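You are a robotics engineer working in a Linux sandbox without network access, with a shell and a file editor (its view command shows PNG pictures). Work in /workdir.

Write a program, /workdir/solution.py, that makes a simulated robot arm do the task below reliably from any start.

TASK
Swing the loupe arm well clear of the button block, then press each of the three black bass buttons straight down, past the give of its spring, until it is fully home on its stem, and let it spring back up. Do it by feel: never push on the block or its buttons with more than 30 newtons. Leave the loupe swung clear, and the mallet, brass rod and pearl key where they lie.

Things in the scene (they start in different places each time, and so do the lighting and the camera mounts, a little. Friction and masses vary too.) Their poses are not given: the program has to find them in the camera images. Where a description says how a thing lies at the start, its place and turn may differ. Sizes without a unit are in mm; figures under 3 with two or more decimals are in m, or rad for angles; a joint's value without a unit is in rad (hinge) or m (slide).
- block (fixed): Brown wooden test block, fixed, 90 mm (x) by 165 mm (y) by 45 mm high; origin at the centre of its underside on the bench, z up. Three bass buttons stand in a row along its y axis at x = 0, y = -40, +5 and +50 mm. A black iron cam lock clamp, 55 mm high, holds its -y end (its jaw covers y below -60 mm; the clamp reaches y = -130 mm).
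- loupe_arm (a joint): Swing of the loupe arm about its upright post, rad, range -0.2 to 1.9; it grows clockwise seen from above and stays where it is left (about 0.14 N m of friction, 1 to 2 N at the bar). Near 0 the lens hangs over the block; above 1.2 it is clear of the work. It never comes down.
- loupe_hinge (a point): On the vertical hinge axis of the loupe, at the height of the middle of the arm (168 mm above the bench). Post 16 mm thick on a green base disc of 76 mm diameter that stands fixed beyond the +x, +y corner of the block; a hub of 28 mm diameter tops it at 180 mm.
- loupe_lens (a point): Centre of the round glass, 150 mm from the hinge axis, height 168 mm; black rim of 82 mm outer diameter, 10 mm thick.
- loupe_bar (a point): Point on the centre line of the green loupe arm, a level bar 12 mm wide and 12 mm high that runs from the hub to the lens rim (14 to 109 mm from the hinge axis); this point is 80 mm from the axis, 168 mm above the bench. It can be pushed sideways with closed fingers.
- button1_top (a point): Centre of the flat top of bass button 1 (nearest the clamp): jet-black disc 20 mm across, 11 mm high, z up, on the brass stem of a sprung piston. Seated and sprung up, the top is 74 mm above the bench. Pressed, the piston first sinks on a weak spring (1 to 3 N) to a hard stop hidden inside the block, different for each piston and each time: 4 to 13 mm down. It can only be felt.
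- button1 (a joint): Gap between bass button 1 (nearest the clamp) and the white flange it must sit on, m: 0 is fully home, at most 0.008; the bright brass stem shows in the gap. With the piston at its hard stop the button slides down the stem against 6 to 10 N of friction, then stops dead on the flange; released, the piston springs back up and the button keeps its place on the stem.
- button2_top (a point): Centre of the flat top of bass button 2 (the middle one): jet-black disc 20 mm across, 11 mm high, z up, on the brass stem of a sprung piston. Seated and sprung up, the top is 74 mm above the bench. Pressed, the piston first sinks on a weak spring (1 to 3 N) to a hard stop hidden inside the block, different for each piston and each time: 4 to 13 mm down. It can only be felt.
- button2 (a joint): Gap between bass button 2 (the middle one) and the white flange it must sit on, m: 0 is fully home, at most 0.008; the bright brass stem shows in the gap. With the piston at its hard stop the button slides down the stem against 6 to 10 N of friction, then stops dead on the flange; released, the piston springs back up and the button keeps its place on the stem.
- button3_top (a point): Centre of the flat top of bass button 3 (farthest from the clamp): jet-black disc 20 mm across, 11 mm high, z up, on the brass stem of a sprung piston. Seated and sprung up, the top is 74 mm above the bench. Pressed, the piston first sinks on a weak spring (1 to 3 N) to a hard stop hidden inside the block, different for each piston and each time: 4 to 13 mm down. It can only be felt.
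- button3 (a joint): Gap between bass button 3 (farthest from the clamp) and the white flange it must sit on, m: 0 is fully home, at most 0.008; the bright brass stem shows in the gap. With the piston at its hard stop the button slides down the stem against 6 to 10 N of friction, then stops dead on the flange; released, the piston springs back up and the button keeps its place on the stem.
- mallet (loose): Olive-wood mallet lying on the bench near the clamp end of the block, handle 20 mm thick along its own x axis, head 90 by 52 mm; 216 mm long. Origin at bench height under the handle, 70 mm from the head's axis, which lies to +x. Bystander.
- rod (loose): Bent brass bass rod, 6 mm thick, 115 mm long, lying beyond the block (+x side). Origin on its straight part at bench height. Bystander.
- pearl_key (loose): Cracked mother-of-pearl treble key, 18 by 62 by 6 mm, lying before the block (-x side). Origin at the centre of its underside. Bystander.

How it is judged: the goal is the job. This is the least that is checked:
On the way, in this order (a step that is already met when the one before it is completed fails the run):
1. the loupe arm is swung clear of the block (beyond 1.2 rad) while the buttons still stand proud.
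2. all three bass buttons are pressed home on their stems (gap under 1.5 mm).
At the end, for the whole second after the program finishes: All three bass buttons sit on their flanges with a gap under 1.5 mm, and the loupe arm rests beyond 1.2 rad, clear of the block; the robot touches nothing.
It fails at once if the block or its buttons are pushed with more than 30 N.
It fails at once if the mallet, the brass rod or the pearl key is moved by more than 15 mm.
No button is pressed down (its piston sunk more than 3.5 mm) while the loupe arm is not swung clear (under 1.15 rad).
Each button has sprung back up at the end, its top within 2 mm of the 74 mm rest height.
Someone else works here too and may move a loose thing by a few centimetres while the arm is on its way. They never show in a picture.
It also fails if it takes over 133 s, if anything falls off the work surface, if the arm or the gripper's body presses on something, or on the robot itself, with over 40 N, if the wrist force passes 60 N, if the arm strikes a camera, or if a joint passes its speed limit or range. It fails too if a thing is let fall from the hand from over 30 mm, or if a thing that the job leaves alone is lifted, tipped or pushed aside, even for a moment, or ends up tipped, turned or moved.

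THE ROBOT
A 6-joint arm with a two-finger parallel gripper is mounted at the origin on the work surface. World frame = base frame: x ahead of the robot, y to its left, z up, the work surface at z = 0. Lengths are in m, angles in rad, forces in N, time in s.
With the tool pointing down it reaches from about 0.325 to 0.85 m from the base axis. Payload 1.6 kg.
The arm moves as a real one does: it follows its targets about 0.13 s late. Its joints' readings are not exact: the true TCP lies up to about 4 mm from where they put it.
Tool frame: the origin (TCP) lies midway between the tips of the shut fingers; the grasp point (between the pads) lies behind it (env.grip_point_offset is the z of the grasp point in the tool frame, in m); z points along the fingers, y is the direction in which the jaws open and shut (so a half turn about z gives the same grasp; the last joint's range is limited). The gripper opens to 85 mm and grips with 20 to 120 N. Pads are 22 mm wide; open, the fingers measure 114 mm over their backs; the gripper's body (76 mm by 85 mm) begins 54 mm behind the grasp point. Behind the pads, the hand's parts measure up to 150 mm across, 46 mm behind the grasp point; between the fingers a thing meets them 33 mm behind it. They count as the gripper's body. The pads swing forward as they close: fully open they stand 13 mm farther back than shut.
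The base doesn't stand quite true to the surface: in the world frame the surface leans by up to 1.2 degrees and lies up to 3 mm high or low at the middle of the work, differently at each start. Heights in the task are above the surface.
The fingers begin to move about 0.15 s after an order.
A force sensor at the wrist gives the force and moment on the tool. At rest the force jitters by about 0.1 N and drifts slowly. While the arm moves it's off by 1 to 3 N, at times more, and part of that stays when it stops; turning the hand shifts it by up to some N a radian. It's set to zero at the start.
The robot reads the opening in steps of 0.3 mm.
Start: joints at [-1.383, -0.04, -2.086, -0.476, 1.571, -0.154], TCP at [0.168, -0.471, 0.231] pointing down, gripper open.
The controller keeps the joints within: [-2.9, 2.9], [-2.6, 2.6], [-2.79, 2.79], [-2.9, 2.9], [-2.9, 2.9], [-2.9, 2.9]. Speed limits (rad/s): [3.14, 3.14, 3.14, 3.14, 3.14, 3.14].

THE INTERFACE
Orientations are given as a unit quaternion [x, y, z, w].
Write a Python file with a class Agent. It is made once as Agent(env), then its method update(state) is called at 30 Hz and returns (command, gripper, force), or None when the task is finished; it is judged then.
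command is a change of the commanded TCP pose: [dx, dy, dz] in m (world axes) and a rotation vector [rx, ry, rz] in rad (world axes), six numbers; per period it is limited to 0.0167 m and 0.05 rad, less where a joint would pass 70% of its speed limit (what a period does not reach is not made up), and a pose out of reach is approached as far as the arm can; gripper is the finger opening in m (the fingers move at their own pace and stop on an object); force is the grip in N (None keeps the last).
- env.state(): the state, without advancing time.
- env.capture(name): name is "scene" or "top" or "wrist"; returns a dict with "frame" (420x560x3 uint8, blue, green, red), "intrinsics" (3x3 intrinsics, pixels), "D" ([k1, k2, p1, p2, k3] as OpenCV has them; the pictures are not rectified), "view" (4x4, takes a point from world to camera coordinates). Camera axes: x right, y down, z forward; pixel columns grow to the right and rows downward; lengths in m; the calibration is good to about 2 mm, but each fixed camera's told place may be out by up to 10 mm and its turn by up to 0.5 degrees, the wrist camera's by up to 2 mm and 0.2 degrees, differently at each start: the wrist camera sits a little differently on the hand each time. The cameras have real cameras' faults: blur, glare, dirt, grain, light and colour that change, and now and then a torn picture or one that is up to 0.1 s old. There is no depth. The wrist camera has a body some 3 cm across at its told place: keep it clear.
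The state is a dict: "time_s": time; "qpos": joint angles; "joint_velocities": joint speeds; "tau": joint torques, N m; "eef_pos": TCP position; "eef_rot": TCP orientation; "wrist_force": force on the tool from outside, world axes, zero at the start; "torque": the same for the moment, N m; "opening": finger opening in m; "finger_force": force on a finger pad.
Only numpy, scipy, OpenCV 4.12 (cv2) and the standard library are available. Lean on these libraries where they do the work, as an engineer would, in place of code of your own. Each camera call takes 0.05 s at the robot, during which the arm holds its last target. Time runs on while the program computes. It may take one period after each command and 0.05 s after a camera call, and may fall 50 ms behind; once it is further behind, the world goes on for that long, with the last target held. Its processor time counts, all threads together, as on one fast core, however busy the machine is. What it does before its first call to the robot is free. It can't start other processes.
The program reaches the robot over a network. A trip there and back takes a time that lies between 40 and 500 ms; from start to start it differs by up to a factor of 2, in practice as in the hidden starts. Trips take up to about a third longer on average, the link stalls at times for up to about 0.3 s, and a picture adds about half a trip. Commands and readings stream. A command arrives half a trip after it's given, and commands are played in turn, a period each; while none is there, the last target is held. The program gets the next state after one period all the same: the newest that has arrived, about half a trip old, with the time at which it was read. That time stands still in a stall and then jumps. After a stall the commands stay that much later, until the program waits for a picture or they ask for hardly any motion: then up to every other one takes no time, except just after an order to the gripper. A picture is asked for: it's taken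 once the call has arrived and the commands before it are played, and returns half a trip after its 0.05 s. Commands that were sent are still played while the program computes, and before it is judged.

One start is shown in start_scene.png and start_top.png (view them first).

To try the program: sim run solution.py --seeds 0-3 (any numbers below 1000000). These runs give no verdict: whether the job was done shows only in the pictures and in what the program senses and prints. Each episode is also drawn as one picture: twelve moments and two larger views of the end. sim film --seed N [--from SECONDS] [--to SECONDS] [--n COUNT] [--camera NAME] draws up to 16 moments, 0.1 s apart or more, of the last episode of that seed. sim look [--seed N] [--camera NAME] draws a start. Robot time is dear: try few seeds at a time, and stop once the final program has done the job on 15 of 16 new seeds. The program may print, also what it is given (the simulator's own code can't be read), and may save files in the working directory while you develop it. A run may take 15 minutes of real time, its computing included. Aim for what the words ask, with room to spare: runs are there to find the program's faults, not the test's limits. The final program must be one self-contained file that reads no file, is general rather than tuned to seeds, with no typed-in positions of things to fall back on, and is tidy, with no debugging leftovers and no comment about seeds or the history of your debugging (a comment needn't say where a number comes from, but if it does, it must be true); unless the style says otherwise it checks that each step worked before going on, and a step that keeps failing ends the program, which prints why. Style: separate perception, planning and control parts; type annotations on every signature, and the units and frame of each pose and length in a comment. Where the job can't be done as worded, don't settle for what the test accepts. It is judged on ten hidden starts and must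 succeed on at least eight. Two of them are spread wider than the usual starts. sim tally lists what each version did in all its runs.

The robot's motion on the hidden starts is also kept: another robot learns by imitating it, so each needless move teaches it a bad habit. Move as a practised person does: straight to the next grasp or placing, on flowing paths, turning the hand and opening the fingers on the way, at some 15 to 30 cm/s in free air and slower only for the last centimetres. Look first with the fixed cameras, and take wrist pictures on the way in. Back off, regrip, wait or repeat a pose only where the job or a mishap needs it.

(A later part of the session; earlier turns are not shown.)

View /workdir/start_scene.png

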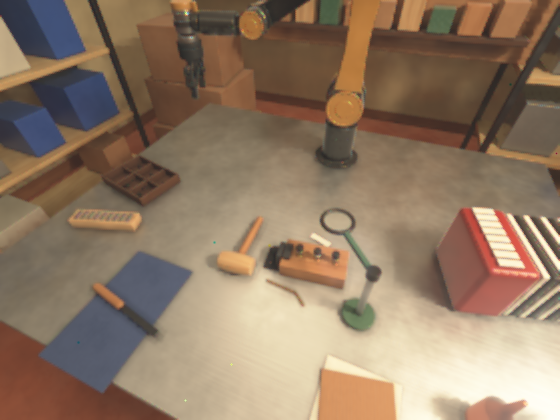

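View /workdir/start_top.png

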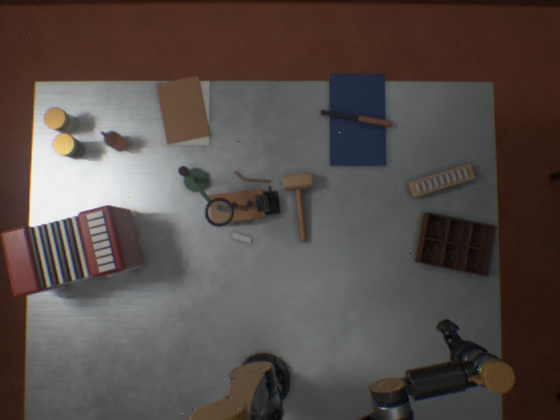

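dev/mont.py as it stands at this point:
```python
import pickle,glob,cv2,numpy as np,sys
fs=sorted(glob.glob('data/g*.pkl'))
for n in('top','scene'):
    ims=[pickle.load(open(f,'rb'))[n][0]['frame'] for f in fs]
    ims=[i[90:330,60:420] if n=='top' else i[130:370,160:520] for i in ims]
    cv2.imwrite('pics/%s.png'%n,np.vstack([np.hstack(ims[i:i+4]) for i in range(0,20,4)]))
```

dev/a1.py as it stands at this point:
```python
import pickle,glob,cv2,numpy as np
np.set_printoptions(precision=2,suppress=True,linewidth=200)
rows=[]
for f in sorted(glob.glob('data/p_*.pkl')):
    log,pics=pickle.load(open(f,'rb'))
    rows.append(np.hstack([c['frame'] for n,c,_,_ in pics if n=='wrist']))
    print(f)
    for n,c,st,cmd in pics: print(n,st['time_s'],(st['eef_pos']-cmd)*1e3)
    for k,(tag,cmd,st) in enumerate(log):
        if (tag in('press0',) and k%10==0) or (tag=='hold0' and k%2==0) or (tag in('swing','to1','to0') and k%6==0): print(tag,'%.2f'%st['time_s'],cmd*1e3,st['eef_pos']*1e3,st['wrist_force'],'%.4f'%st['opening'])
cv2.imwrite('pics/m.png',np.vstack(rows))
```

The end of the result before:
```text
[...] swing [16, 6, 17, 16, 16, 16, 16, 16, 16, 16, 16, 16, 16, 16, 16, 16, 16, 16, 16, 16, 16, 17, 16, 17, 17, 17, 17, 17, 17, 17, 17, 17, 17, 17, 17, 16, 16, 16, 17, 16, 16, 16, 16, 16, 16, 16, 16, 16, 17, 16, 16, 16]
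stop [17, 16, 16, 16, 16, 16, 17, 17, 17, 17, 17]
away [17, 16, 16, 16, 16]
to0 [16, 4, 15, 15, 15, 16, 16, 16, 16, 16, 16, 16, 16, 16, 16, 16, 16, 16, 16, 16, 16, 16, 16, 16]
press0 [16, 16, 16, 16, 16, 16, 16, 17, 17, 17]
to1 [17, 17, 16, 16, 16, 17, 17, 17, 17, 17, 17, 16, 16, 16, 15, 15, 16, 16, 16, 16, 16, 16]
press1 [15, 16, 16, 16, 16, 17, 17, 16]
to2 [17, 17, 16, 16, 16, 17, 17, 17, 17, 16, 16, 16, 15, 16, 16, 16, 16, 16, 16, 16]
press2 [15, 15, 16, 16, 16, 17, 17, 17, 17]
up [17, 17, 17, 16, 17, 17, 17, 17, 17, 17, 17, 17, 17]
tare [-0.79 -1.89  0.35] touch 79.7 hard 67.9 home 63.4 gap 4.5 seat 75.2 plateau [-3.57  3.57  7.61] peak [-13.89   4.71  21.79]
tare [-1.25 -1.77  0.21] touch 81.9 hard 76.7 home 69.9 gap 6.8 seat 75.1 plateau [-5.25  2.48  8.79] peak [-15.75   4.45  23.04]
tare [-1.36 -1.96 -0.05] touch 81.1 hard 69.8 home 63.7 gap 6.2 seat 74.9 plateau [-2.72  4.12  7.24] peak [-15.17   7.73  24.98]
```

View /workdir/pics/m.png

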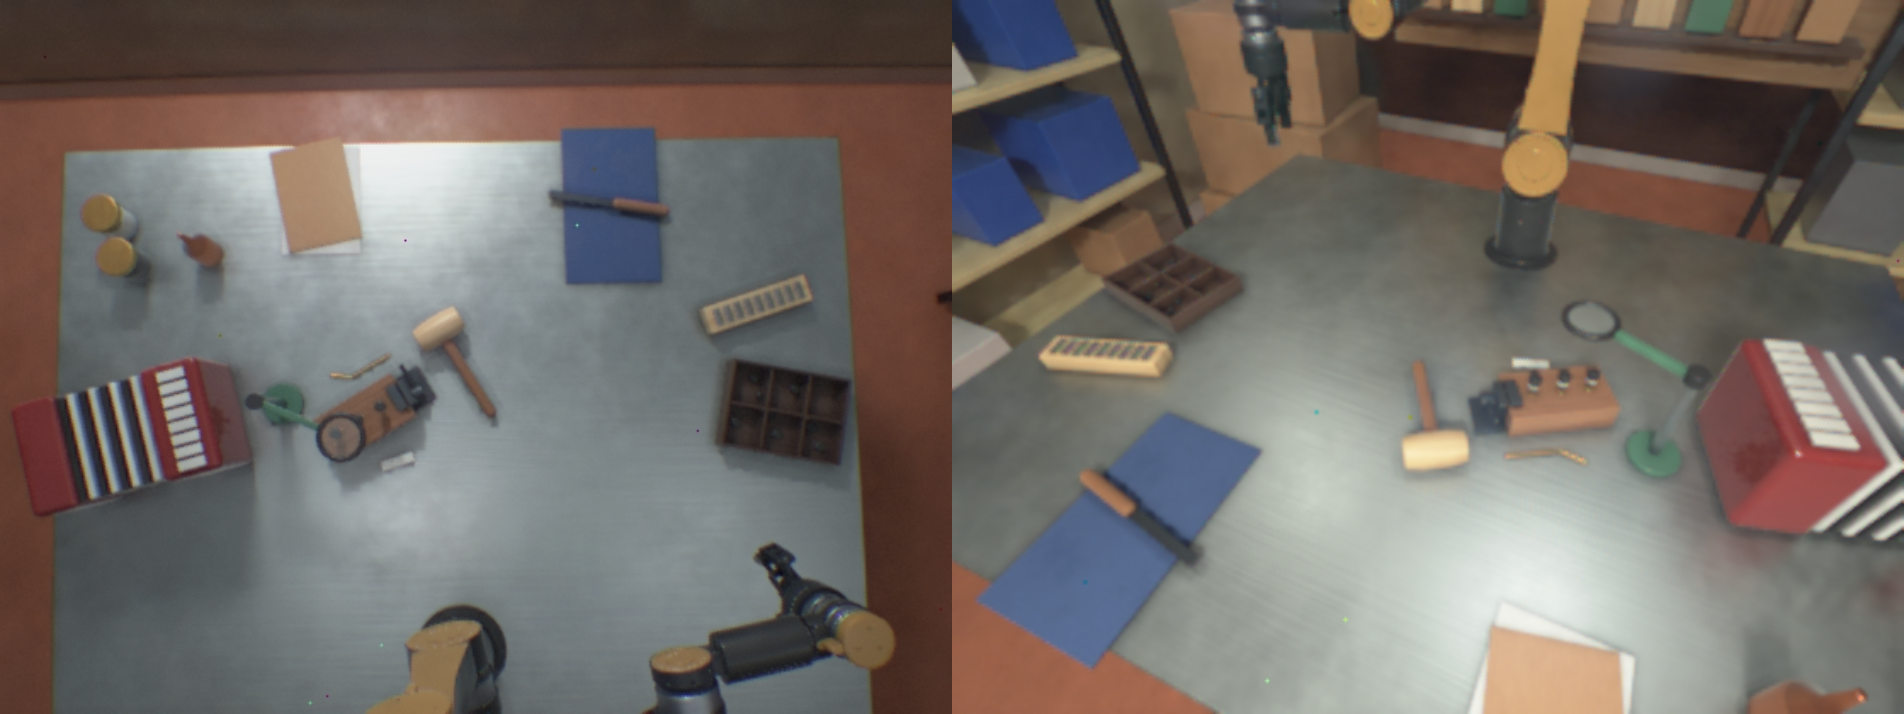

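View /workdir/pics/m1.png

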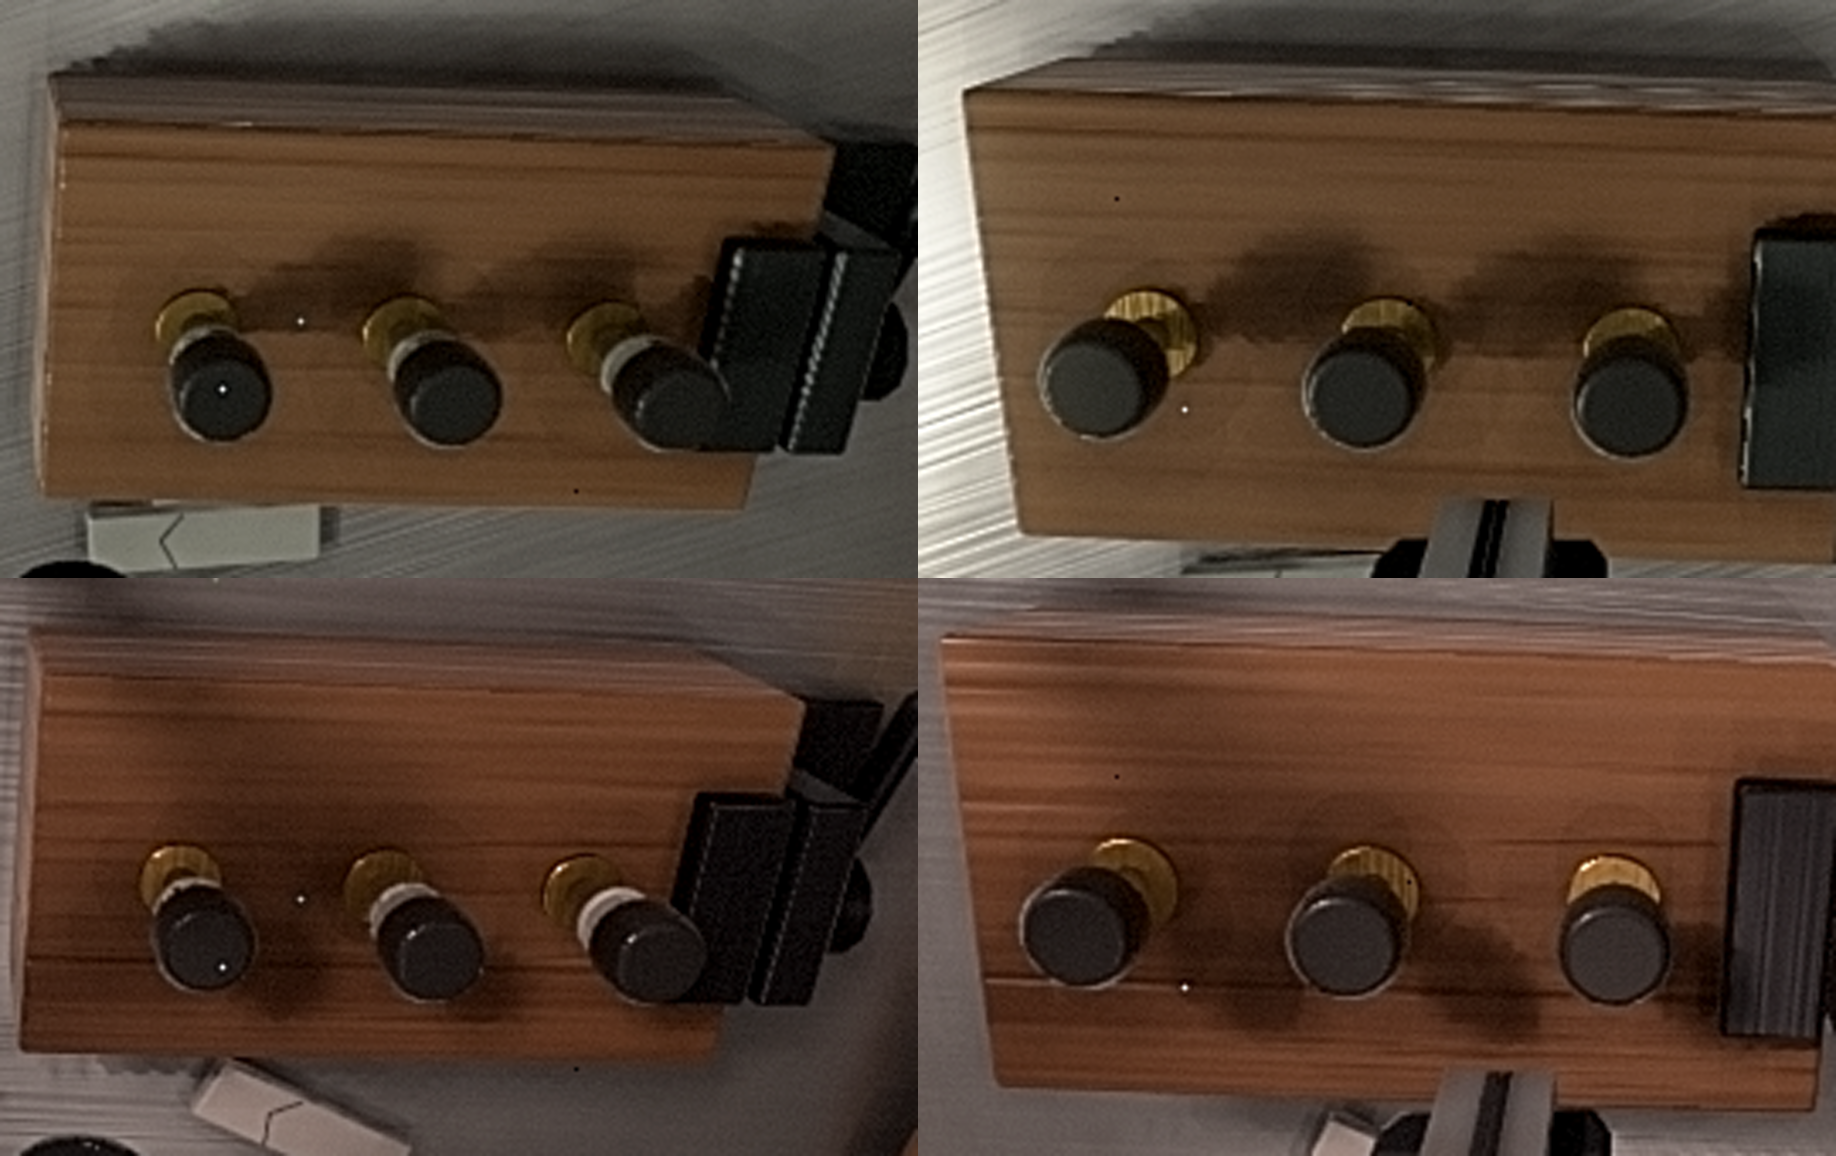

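```bash
cd /workdir; cat > solution.py <<'E'
"""Swing the loupe clear of the button block, then press the three bass buttons home by feel.

Lengths are in m, angles in rad, forces in N and times in s. "World" is the robot's base
frame. A heading is an angle about world z, counter-clockwise from world x.
"""
from __future__ import annotations

from collections import deque
from dataclasses import dataclass, replace
from typing import Any, Callable, Generator, Iterator, Optional, Sequence

import cv2
import numpy as np
from scipy.ndimage import map_coordinates
from scipy.optimize import least_squares
from scipy.spatial.transform import Rotation

cv2.setNumThreads(1)

Array = np.ndarray
Step = Array  # one period's command: world shift (m) and world rotation vector (rad)
Motion = Iterator[Step]
Leg = tuple[Array, float]  # world TCP position to go to (m) and the speed on the way (m/s)

PERIOD = 1 / 30  # s
TRIES = 3  # attempts at a picture or a step before the program gives up

# The things' sizes, m. Heights are above the bench.
BUTTON_Y = (-0.040, 0.005, 0.050)  # along the block's y axis
BUTTON_TOP = 0.074  # seated and sprung up
MAX_GAP = 0.008
MIN_STROKE, MAX_STROKE = 0.004, 0.013  # of a piston, down to its hard stop
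LENS_RADIUS = 0.150  # from the hinge axis to the centre of the lens


class StepFailed(Exception):
    """A step of the job could not be done; the message says why."""


def unit(heading: float | Array) -> Array:
    """Level unit vector(s) of the given heading(s), rad."""
    return np.stack([np.cos(heading), np.sin(heading)], axis=-1)


def turned(xy: Array, angle: float) -> Array:
    """Level vectors turned counter-clockwise by angle, rad."""
    return xy @ np.array([unit(angle), unit(angle + np.pi / 2)])


def wrapped(angle: float) -> float:
    """The same angle within -pi..pi, rad."""
    return (angle + np.pi) % (2 * np.pi) - np.pi


# --------------------------------------------------------------------------------------
# Perception
# --------------------------------------------------------------------------------------

BLACK, GREEN, BROWN = range(3)  # colour cues
STAND, BAR, RIM, WOOD, BUTTON = range(5)  # parts; button i is BUTTON + i

# A point on the edge of an upright solid: place (m) and outward normal in the thing's own
# frame, the heights (m) of the solid's underside and top, its colour cue and its part.
EDGE = np.dtype([("xy", float, 2), ("normal", float, 2), ("z", float, 2),
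                 ("cue", int), ("part", int)])


def edges(xy: Array, normal: Array, z: tuple[float, float], cue: int, part: int) -> Array:
    """Pack points (m, the thing's frame) and their normals as EDGE records."""
    out = np.zeros(len(xy), EDGE)
    out["xy"], out["normal"], out["z"], out["cue"], out["part"] = xy, normal, z, cue, part
    return out


def circle(centre: tuple[float, float], radius: float, count: int) -> tuple[Array, Array]:
    """Points and outward normals of a circle (m, the thing's frame)."""
    normal = unit((np.arange(count) + 0.5) * 2 * np.pi / count)
    return centre + radius * normal, normal


def side(start: tuple[float, float], end: tuple[float, float], count: int) -> tuple[Array, Array]:
    """Points and normal of a straight side, the solid on its left (m, the thing's frame)."""
    dx, dy = np.subtract(end, start)
    return np.linspace(start, end, count), np.array([dy, -dx]) / np.hypot(dx, dy)


def loupe_outline() -> Array:
    """The loupe: origin on the bench under the hinge, x along the arm, m."""
    glass, outward = circle((LENS_RADIUS, 0), 0.034, 20)
    return np.concatenate([
        edges(*circle((0, 0), 0.038, 24), (0, 0.012), GREEN, STAND),
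        edges(*circle((0, 0), 0.014, 14), (0.158, 0.180), BLACK, STAND),
        edges(*side((0.022, -0.006), (0.104, -0.006), 16), (0.162, 0.174), GREEN, BAR),
        edges(*side((0.104, 0.006), (0.022, 0.006), 16), (0.162, 0.174), GREEN, BAR),
        edges(*circle((LENS_RADIUS, 0), 0.041, 20), (0.163, 0.173), BLACK, RIM),
        edges(glass, -outward, (0.163, 0.173), BLACK, RIM)])


def block_outline(brown_from: float) -> Array:
    """The block and its seated buttons in the block's frame, m.

    The wood is taken to look brown from the height brown_from up to its top.
    """
    z = (brown_from, 0.045)
    return np.concatenate([
        edges(*side((0.045, -0.070), (0.045, 0.078), 20), z, BROWN, WOOD),
        edges(*side((0.040, 0.0825), (-0.040, 0.0825), 16), z, BROWN, WOOD),
        edges(*side((-0.045, 0.078), (-0.045, -0.070), 20), z, BROWN, WOOD),
        *(edges(*circle((0, y), 0.010, 16), (BUTTON_TOP - 0.011, BUTTON_TOP), BLACK, BUTTON + i)
          for i, y in enumerate(BUTTON_Y))])


LOUPE = loupe_outline()
LOUPE_BASE = LOUPE[(LOUPE["part"] == STAND) & (LOUPE["cue"] == GREEN)]
BLOCK_FROM_AFAR = block_outline(0.0)
BLOCK_FROM_ABOVE = block_outline(0.045)  # seen at a grazing angle, the sides mirror the bench


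@dataclass(frozen=True)
class Scene:
    """Where the things are."""

    loupe: Array  # world x, y of the hinge's foot (m) and heading of the arm (rad)
    block: Array  # world x, y of the block's origin (m) and heading of its x axis (rad)
    bench: Array  # world z of the bench under the block (m) and its slopes dz/dx, dz/dy
    gaps: Array  # how far each button's top stands above its seated height, m

    def vector(self) -> Array:
        """All the figures in one row, as from_vector takes them."""
        return np.concatenate([self.loupe, self.block, self.bench, self.gaps])

    @staticmethod
    def from_vector(vector: Array) -> Scene:
        """The scene whose vector() is given."""
        return Scene(*vector.reshape(4, 3))

    def world(self, xy: Array, height: float | Array) -> Array:
        """World position (m) of points at a height above the bench places xy (world, m)."""
        slope = self.bench[1:]
        z = self.bench[0] + (xy - self.block[:2]) @ slope + height
        return np.concatenate([xy - np.multiply.outer(height, slope), z[..., None]], axis=-1)

    def over_button(self, index: int, height: float) -> Array:
        """World position (m) on a button's axis at a height (m) above the bench."""
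        xy = self.block[:2] + turned(np.array([0, BUTTON_Y[index]]), self.block[2])
        return self.world(xy, height)

    @property
    def swing(self) -> float:
        """Clockwise angle (rad) of the loupe arm from where it points at the block's centre."""
        dx, dy = self.block[:2] - self.loupe[:2]
        return wrapped(np.arctan2(dy, dx) - self.loupe[2])


class View:
    """One rectified picture as maps of how black, green and brown each pixel is."""

    def __init__(self, shot: dict[str, Array], fingertips: Optional[Array] = None) -> None:
        """For a wrist picture, fingertips is the world TCP position (m): the hand is masked."""
        self.projection = shot["intrinsics"] @ shot["view"][:3]  # world (m) to pixels
        self.eye = np.linalg.inv(shot["view"])[:3, 3]  # world, m
        frame = cv2.undistort(shot["frame"], shot["intrinsics"], shot["D"])
        frame = cv2.GaussianBlur(frame.astype(np.float32), (0, 0), 0.8)
        logs = np.log(frame + 0.08 * np.median(frame[::4, ::4]) + 1)
        logs -= np.median(logs[::4, ::4], axis=(0, 1))  # the bench fills the picture and is grey
        b, g, r = cv2.split(logs)
        green = 2.0 * np.clip(np.minimum(g - r, 3 * (g - b)), 0, 0.5)
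        brown = 1.5 * np.clip(r - (g + b) / 2, 0, 0.7)
        self.cues = np.stack([-(b + g + r) / 3 - green - brown, green, brown])
        if fingertips is not None:
            column, row = self.project(fingertips).astype(int)
            self.cues[:, row - 22:, column - 40:column + 40] = np.nan
            self.cues[:, row + 35:] = np.nan

    def project(self, points: Array) -> Array:
        """Pixel column and row of world points, m."""
        image = points @ self.projection[:, :3].T + self.projection[:, 3]
        return image[..., :2] / image[..., 2:]

    def sample(self, cue: Array, pixels: Array) -> Array:
        """Cue values at pixel positions; NaN where the scene is not visible."""
        return map_coordinates(self.cues, np.broadcast_arrays(cue, pixels[..., 1], pixels[..., 0]),
                               order=1, cval=np.nan)

    def plan(self, cue: int, z: float, corner: Array, cell: float, size: int) -> Array:
        """A cue on the level plane at world z, as a grid [x, y] of cells from corner (world, m)."""
        grid = np.array([[0, cell, corner[0]], [cell, 0, corner[1]], [0, 0, z], [0, 0, 1]])
        return cv2.warpPerspective(self.cues[cue], self.projection @ grid, (size, size),
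                                   flags=cv2.INTER_LINEAR | cv2.WARP_INVERSE_MAP,
                                   borderValue=np.nan)


def silhouette(outline: Array, pose: Array, gaps: Array, eye: Array) -> tuple[Array, Array, Array]:
    """Bench places (world, m), normals and heights (m) of an outline as seen from eye (world, m).

    pose is the thing's world x, y (m) and heading (rad).
    """
    xy = pose[:2] + turned(outline["xy"], pose[2])
    normal = turned(outline["normal"], pose[2])
    faces_eye = np.sum((eye[:2] - xy) * normal, axis=1) > 0
    raised = np.concatenate([np.zeros(BUTTON), gaps])[outline["part"]]
    return xy, normal, np.where(faces_eye, *outline["z"].T) + raised


def search(view: View, outline: Array, centre: Array, reach: float, headings: Sequence[float],
           cell: float, bench_z: float = 0.0, gaps: Array = np.full(3, MAX_GAP / 2)
           ) -> tuple[Array, float]:
    """Try an outline on a grid of places within reach of centre (world x, y; all in m).

    Returns the pose (world x, y, heading) with the most colour contrast across the edges,
    and that contrast as a score from 0 to 1.
    """
    full_contrast = 0.35
    probe = 1.5 * cell  # m to either side of an edge
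    half = round(reach / cell)
    margin = int((np.hypot(*outline["xy"].T).max() + probe) / cell) + 2
    corner, width = centre - (half + margin) * cell, 2 * half + 1
    plans: dict[tuple[int, float], Array] = {}
    scores = np.zeros((len(headings), width, width), np.float32)
    for score, heading in zip(scores, headings):
        xy, normal, height = silhouette(outline, np.append(centre, heading), gaps, view.eye)
        inner, outer = (np.rint((xy + offset * normal - corner) / cell).astype(int) - half
                        for offset in (-probe, probe))
        for (i, j), (k, m), cue, z in zip(inner, outer, outline["cue"], height + bench_z):
            if (cue, z) not in plans:
                plans[cue, z] = view.plan(cue, z, corner, cell, width + 2 * margin)
            plan = plans[cue, z]
            contrast = plan[i:i + width, j:j + width] - plan[k:k + width, m:m + width]
            score += np.fmin(np.fmax(contrast, 0), full_contrast)
    best, i, j = np.unravel_index(scores.argmax(), scores.shape)
    pose = np.append(centre + (np.array([i, j]) - half) * cell, headings[best])
    return pose, float(scores.max()) / full_contrast / len(outline)


def survey(view: View) -> tuple[Scene, float]:
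    """Find loupe and block anywhere before the robot in a fixed camera's picture, with a score."""
    middle_of_reach = np.array([(0.325 + 0.85) / 2, 0.0])  # world, m
    base, _ = search(view, LOUPE_BASE, middle_of_reach, 0.45, [0.0], 0.004)
    loupe, loupe_score = search(view, LOUPE, base[:2], 0.0075, np.arange(-np.pi, np.pi, 0.05),
                                0.0025)
    # The lens hangs over the block, and the hinge stands beyond the block's +x, +y corner.
    lens = loupe[:2] + LENS_RADIUS * unit(loupe[2])
    headings = loupe[2] + 0.75 * np.pi + np.arange(-0.7, 0.7, 0.05)
    block, block_score = search(view, BLOCK_FROM_AFAR, lens, 0.065, headings, 0.0025)
    scene = Scene(loupe, block, np.zeros(3), np.full(3, MAX_GAP / 2))
    return scene, min(loupe_score, block_score)


def scene_edges(scene: Scene, eye: Array) -> tuple[Array, Array]:
    """World points (m) and level normals of the loupe's, then the block's, visible outline."""
    xy, normal, height = map(np.concatenate, zip(
        silhouette(LOUPE, scene.loupe, scene.gaps, eye),
        silhouette(BLOCK_FROM_ABOVE, scene.block, scene.gaps, eye)))
    return scene.world(xy, height), np.pad(normal, ((0, 0), (0, 1)))


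def refine(view: View, prior: Scene) -> tuple[Scene, Array]:
    """Fit the whole scene to the edges of a wrist picture, starting within some 4 mm of them.

    Returns the scene and, for each part, the share of its edge points found where it puts them.
    """
    outline = np.concatenate([LOUPE, BLOCK_FROM_ABOVE])
    spread = Scene(np.array([0.01, 0.01, 0.1]), np.array([0.01, 0.01, 0.1]),
                   np.array([0.003, 0.008, 0.008]), np.full(3, 0.005)).vector()
    rows = np.arange(len(outline))
    scene = prior
    for reach in (20, 12, 8, 8):  # quarter millimetres to either side of an edge
        points, normals = scene_edges(scene, view.eye)
        offsets = np.arange(-reach - 3, reach + 4) * 0.00025
        pixels = view.project(points[:, None] + offsets[:, None] * normals[:, None])
        profile = view.sample(outline["cue"][:, None], pixels)
        drop = np.nan_to_num(profile[:, :-6] - profile[:, 6:])
        found = np.flatnonzero((drop.max(axis=1) > 0.08) & np.isfinite(profile).all(axis=1))
        seen = pixels[rows, drop.argmax(axis=1) + 3][found]
        along = view.project(points + 0.001 * np.cross(normals, [0, 0, 1])) - view.project(points)
        across = turned(along / np.linalg.norm(along, axis=1, keepdims=True), np.pi / 2)[found]

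        def residuals(vector: Array) -> Array:
            """Each edge's miss in pixels, then each figure's departure from the prior."""
            model = view.project(scene_edges(Scene.from_vector(vector), view.eye)[0][found])
            return np.append(np.sum((model - seen) * across, axis=1),
                             0.5 * (vector - prior.vector()) / spread)

        fit = least_squares(residuals, scene.vector(), x_scale=spread, loss="cauchy",
                            f_scale=0.7, max_nfev=8)
        scene = Scene.from_vector(fit.x)
    agreeing = found[np.abs(fit.fun[:len(found)]) < 1.5]
    totals = np.bincount(outline["part"])
    return scene, np.bincount(outline["part"][agreeing], minlength=len(totals)) / totals


def inspect(view: View, prior: Scene, reach: float, loupe_turns: Array) -> tuple[Scene, Array]:
    """Measure the scene in a wrist picture; returns what refine does.

    The things lie within reach (m) of the prior, the loupe arm turned by about one of
    loupe_turns (rad, counter-clockwise).
    """
    loupe, _ = search(view, LOUPE, prior.loupe[:2], reach, prior.loupe[2] + loupe_turns, 0.002,
                      prior.bench[0])
    block, _ = search(view, BLOCK_FROM_ABOVE, prior.block[:2], reach,
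                      prior.block[2] + np.linspace(-4, 4, 9) * reach, 0.002,
                      prior.bench[0], prior.gaps)
    return refine(view, replace(prior, loupe=loupe, block=block))
E
cat > dev/t2.py <<'E'
import sys;sys.path.insert(0,'.')
from solution import *
import pickle,glob,time
np.set_printoptions(precision=4,suppress=True,linewidth=220)
def overlay(c,v,sc,k=2):
    im=cv2.resize(cv2.undistort(c['frame'],c['intrinsics'],c['D']),None,fx=k,fy=k)
    for u in v.project(scene_edges(sc,v.eye)[0]): cv2.circle(im,tuple(np.rint((u+.5)*k-.5).astype(int)),1,(0,255,255),-1)
    return im
if __name__=='__main__':
  for f in sorted(glob.glob('data/g*.pkl')):
    d=pickle.load(open(f,'rb'));r=[survey(View(d[n][0])) for n in('top','scene')]
    print(f[5:13],'%.2f %.2f'%(r[0][1],r[1][1]),(r[0][0].vector()-r[1][0].vector())[:6],'%.2f %.2f'%(r[0][0].swing,r[1][0].swing))
  rows=[]
  for f in sorted(glob.glob('data/p_*.pkl')):
    log,pics=pickle.load(open(f,'rb'));sc,_=survey(View(pics[0][1]));r=[]
    for (n,c,st,_),reach,turns in zip(pics[2:5],(.035,.006,.006),(np.arange(-.15,.15,.03),np.arange(-2.2,0,.03),np.zeros(1))):
        t=time.time();v=View(c,st['eef_pos']);sc,q=inspect(v,sc,reach,turns)
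        print(sc.vector(),q.round(2),'swing %.3f'%sc.swing,'%.2fs'%(time.time()-t));r.append(overlay(c,v,sc)[:660,100:])
    rows.append(np.vstack(r))
  cv2.imwrite('pics/m.png',np.hstack(rows))
  d=pickle.load(open(glob.glob('data/g1_*')[0],'rb'));P=[View(d[n][0]).projection for n in('top','scene')]
  for a,b in(((192,360),(1880-952,470)),((221,472),(1745-952,343))):
    X=cv2.triangulatePoints(P[0],P[1],np.array(a)/1.7,np.array(b)/1.7)[:,0];print('accordion',X[:3]/X[3])
E
python3 dev/t2.py
```

View /workdir/pics/m.png

```text
g0_895.p 0.70 0.43 [ 0.     -0.008   0.     -0.0025 -0.008   0.05  ] -0.05 -0.04
g1_891.p 0.58 0.70 [-0.016   0.016   0.     -0.0135  0.016   0.    ] 0.22 0.21
g2_894.p 0.73 0.64 [ 0.002  -0.0115  0.      0.007  -0.009   0.    ] 0.06 0.07
g3_893.p 0.36 0.59 [ 0.0235  0.005  -0.05    0.02    0.007  -0.05  ] -0.13 -0.16
gx_118c5 0.66 0.63 [-0.0005 -0.004  -0.05   -0.0024 -0.0029  0.05  ] 0.17 0.13
gx_1affc 0.64 0.50 [ 0.005   0.005   0.      0.0025  0.0075 -0.05  ] 0.21 0.23
gx_1dfa3 0.69 0.63 [-0.0045 -0.0065 -0.05   -0.0122 -0.0036  0.    ] 0.27 0.27
gx_270b3 0.54 0.10 [ 0.0625  0.3375 -1.15   -0.1235  0.4251 -1.6   ] 0.23 0.27
gx_2c315 0.68 0.63 [-0.0145  0.0065  0.     -0.0145  0.0115  0.    ] -0.08 -0.06
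gx_47ff9 0.65 0.41 [ 0.0105 -0.0075 -0.05    0.0103 -0.0046  0.    ] -0.03 -0.07
gx_4fe62 0.72 0.39 [ 0.      0.      0.     -0.0075  0.0025  0.    ] -0.11 -0.07
gx_5fed3 0.70 0.70 [-0.0015 -0.002   0.05   -0.0027 -0.0035 -0.    ] -0.15 -0.11
gx_86758 0.46 0.57 [-0.001   0.0015  0.      0.0015  0.009  -0.05  ] 0.19 0.20
gx_893fb 0.53 0.60 [-0.0105  0.004   0.     -0.0105  0.004   0.    ] 0.40 0.40
gx_8fe0a 0.53 0.55 [ 0.0025  0.     -0.05   -0.0068  0.0032 -0.05  ] 0.07 0.08
gx_977f9 0.51 0.56 [0.0135 0.     0.     0.016  0.005  0.05  ] -0.07 -0.07
gx_9f088 0.59 0.68 [ 0.017   0.0015 -0.05    0.014   0.0041 -0.05  ] -0.08 -0.10
gx_a9068 0.41 0.38 [-0.0025  0.004   0.     -0.0025  0.0065  0.05  ] 0.01 0.02
gx_b57f5 0.56 0.29 [-0.0145 -0.021  -0.05   -0.0137 -0.0137  0.05  ] 0.22 0.21
gx_d9575 0.41 0.64 [0.0105 0.002  0.     0.0155 0.007  0.    ] 0.09 0.08
[ 0.6569 -0.0027 -2.8836  0.5133 -0.077  -0.3641 -0.0047 -0.0107 -0.0012  0.0055  0.0043  0.0049] [0.76 0.47 0.12 0.79 0.5  0.44 0.44] swing 0.220 0.11s
[ 0.6567 -0.0057 -4.618   0.5137 -0.078  -0.3586 -0.0027 -0.012  -0.0044  0.0105  0.0059  0.0048] [0.71 0.72 0.   0.95 0.5  0.38 0.44] swing 1.945 0.14s
[ 0.6618 -0.0017 -4.7041  0.5144 -0.0769 -0.3587 -0.0025 -0.0222 -0.012   0.0044  0.0043  0.0048] [0.13 0.   0.   0.88 0.38 0.44 0.5 ] swing 2.035 0.08s
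[ 0.5537  0.1136 -2.4382  0.4575 -0.0076  0.023  -0.0032  0.0041 -0.0038  0.007   0.0056  0.004 ] [0.61 0.28 0.12 0.7  0.5  0.5  0.44] swing 0.196 0.09s
[ 0.5534  0.1118 -4.2461  0.4566 -0.0075  0.0269 -0.0033 -0.0046  0.0069  0.0099  0.0067  0.0043] [0.61 0.47 0.02 0.98 0.56 0.44 0.44] swing 1.994 0.12s
[ 0.5562  0.1187 -4.2458  0.4574 -0.0073  0.0257 -0.002  -0.0045  0.0024 -0.0012  0.0034  0.0049] [0.18 0.   0.   0.88 0.56 0.38 0.31] swing 2.010 0.07s
accordion [0.5289 0.4636 0.1614]
accordion [0.3353 0.3936 0.1407]
```

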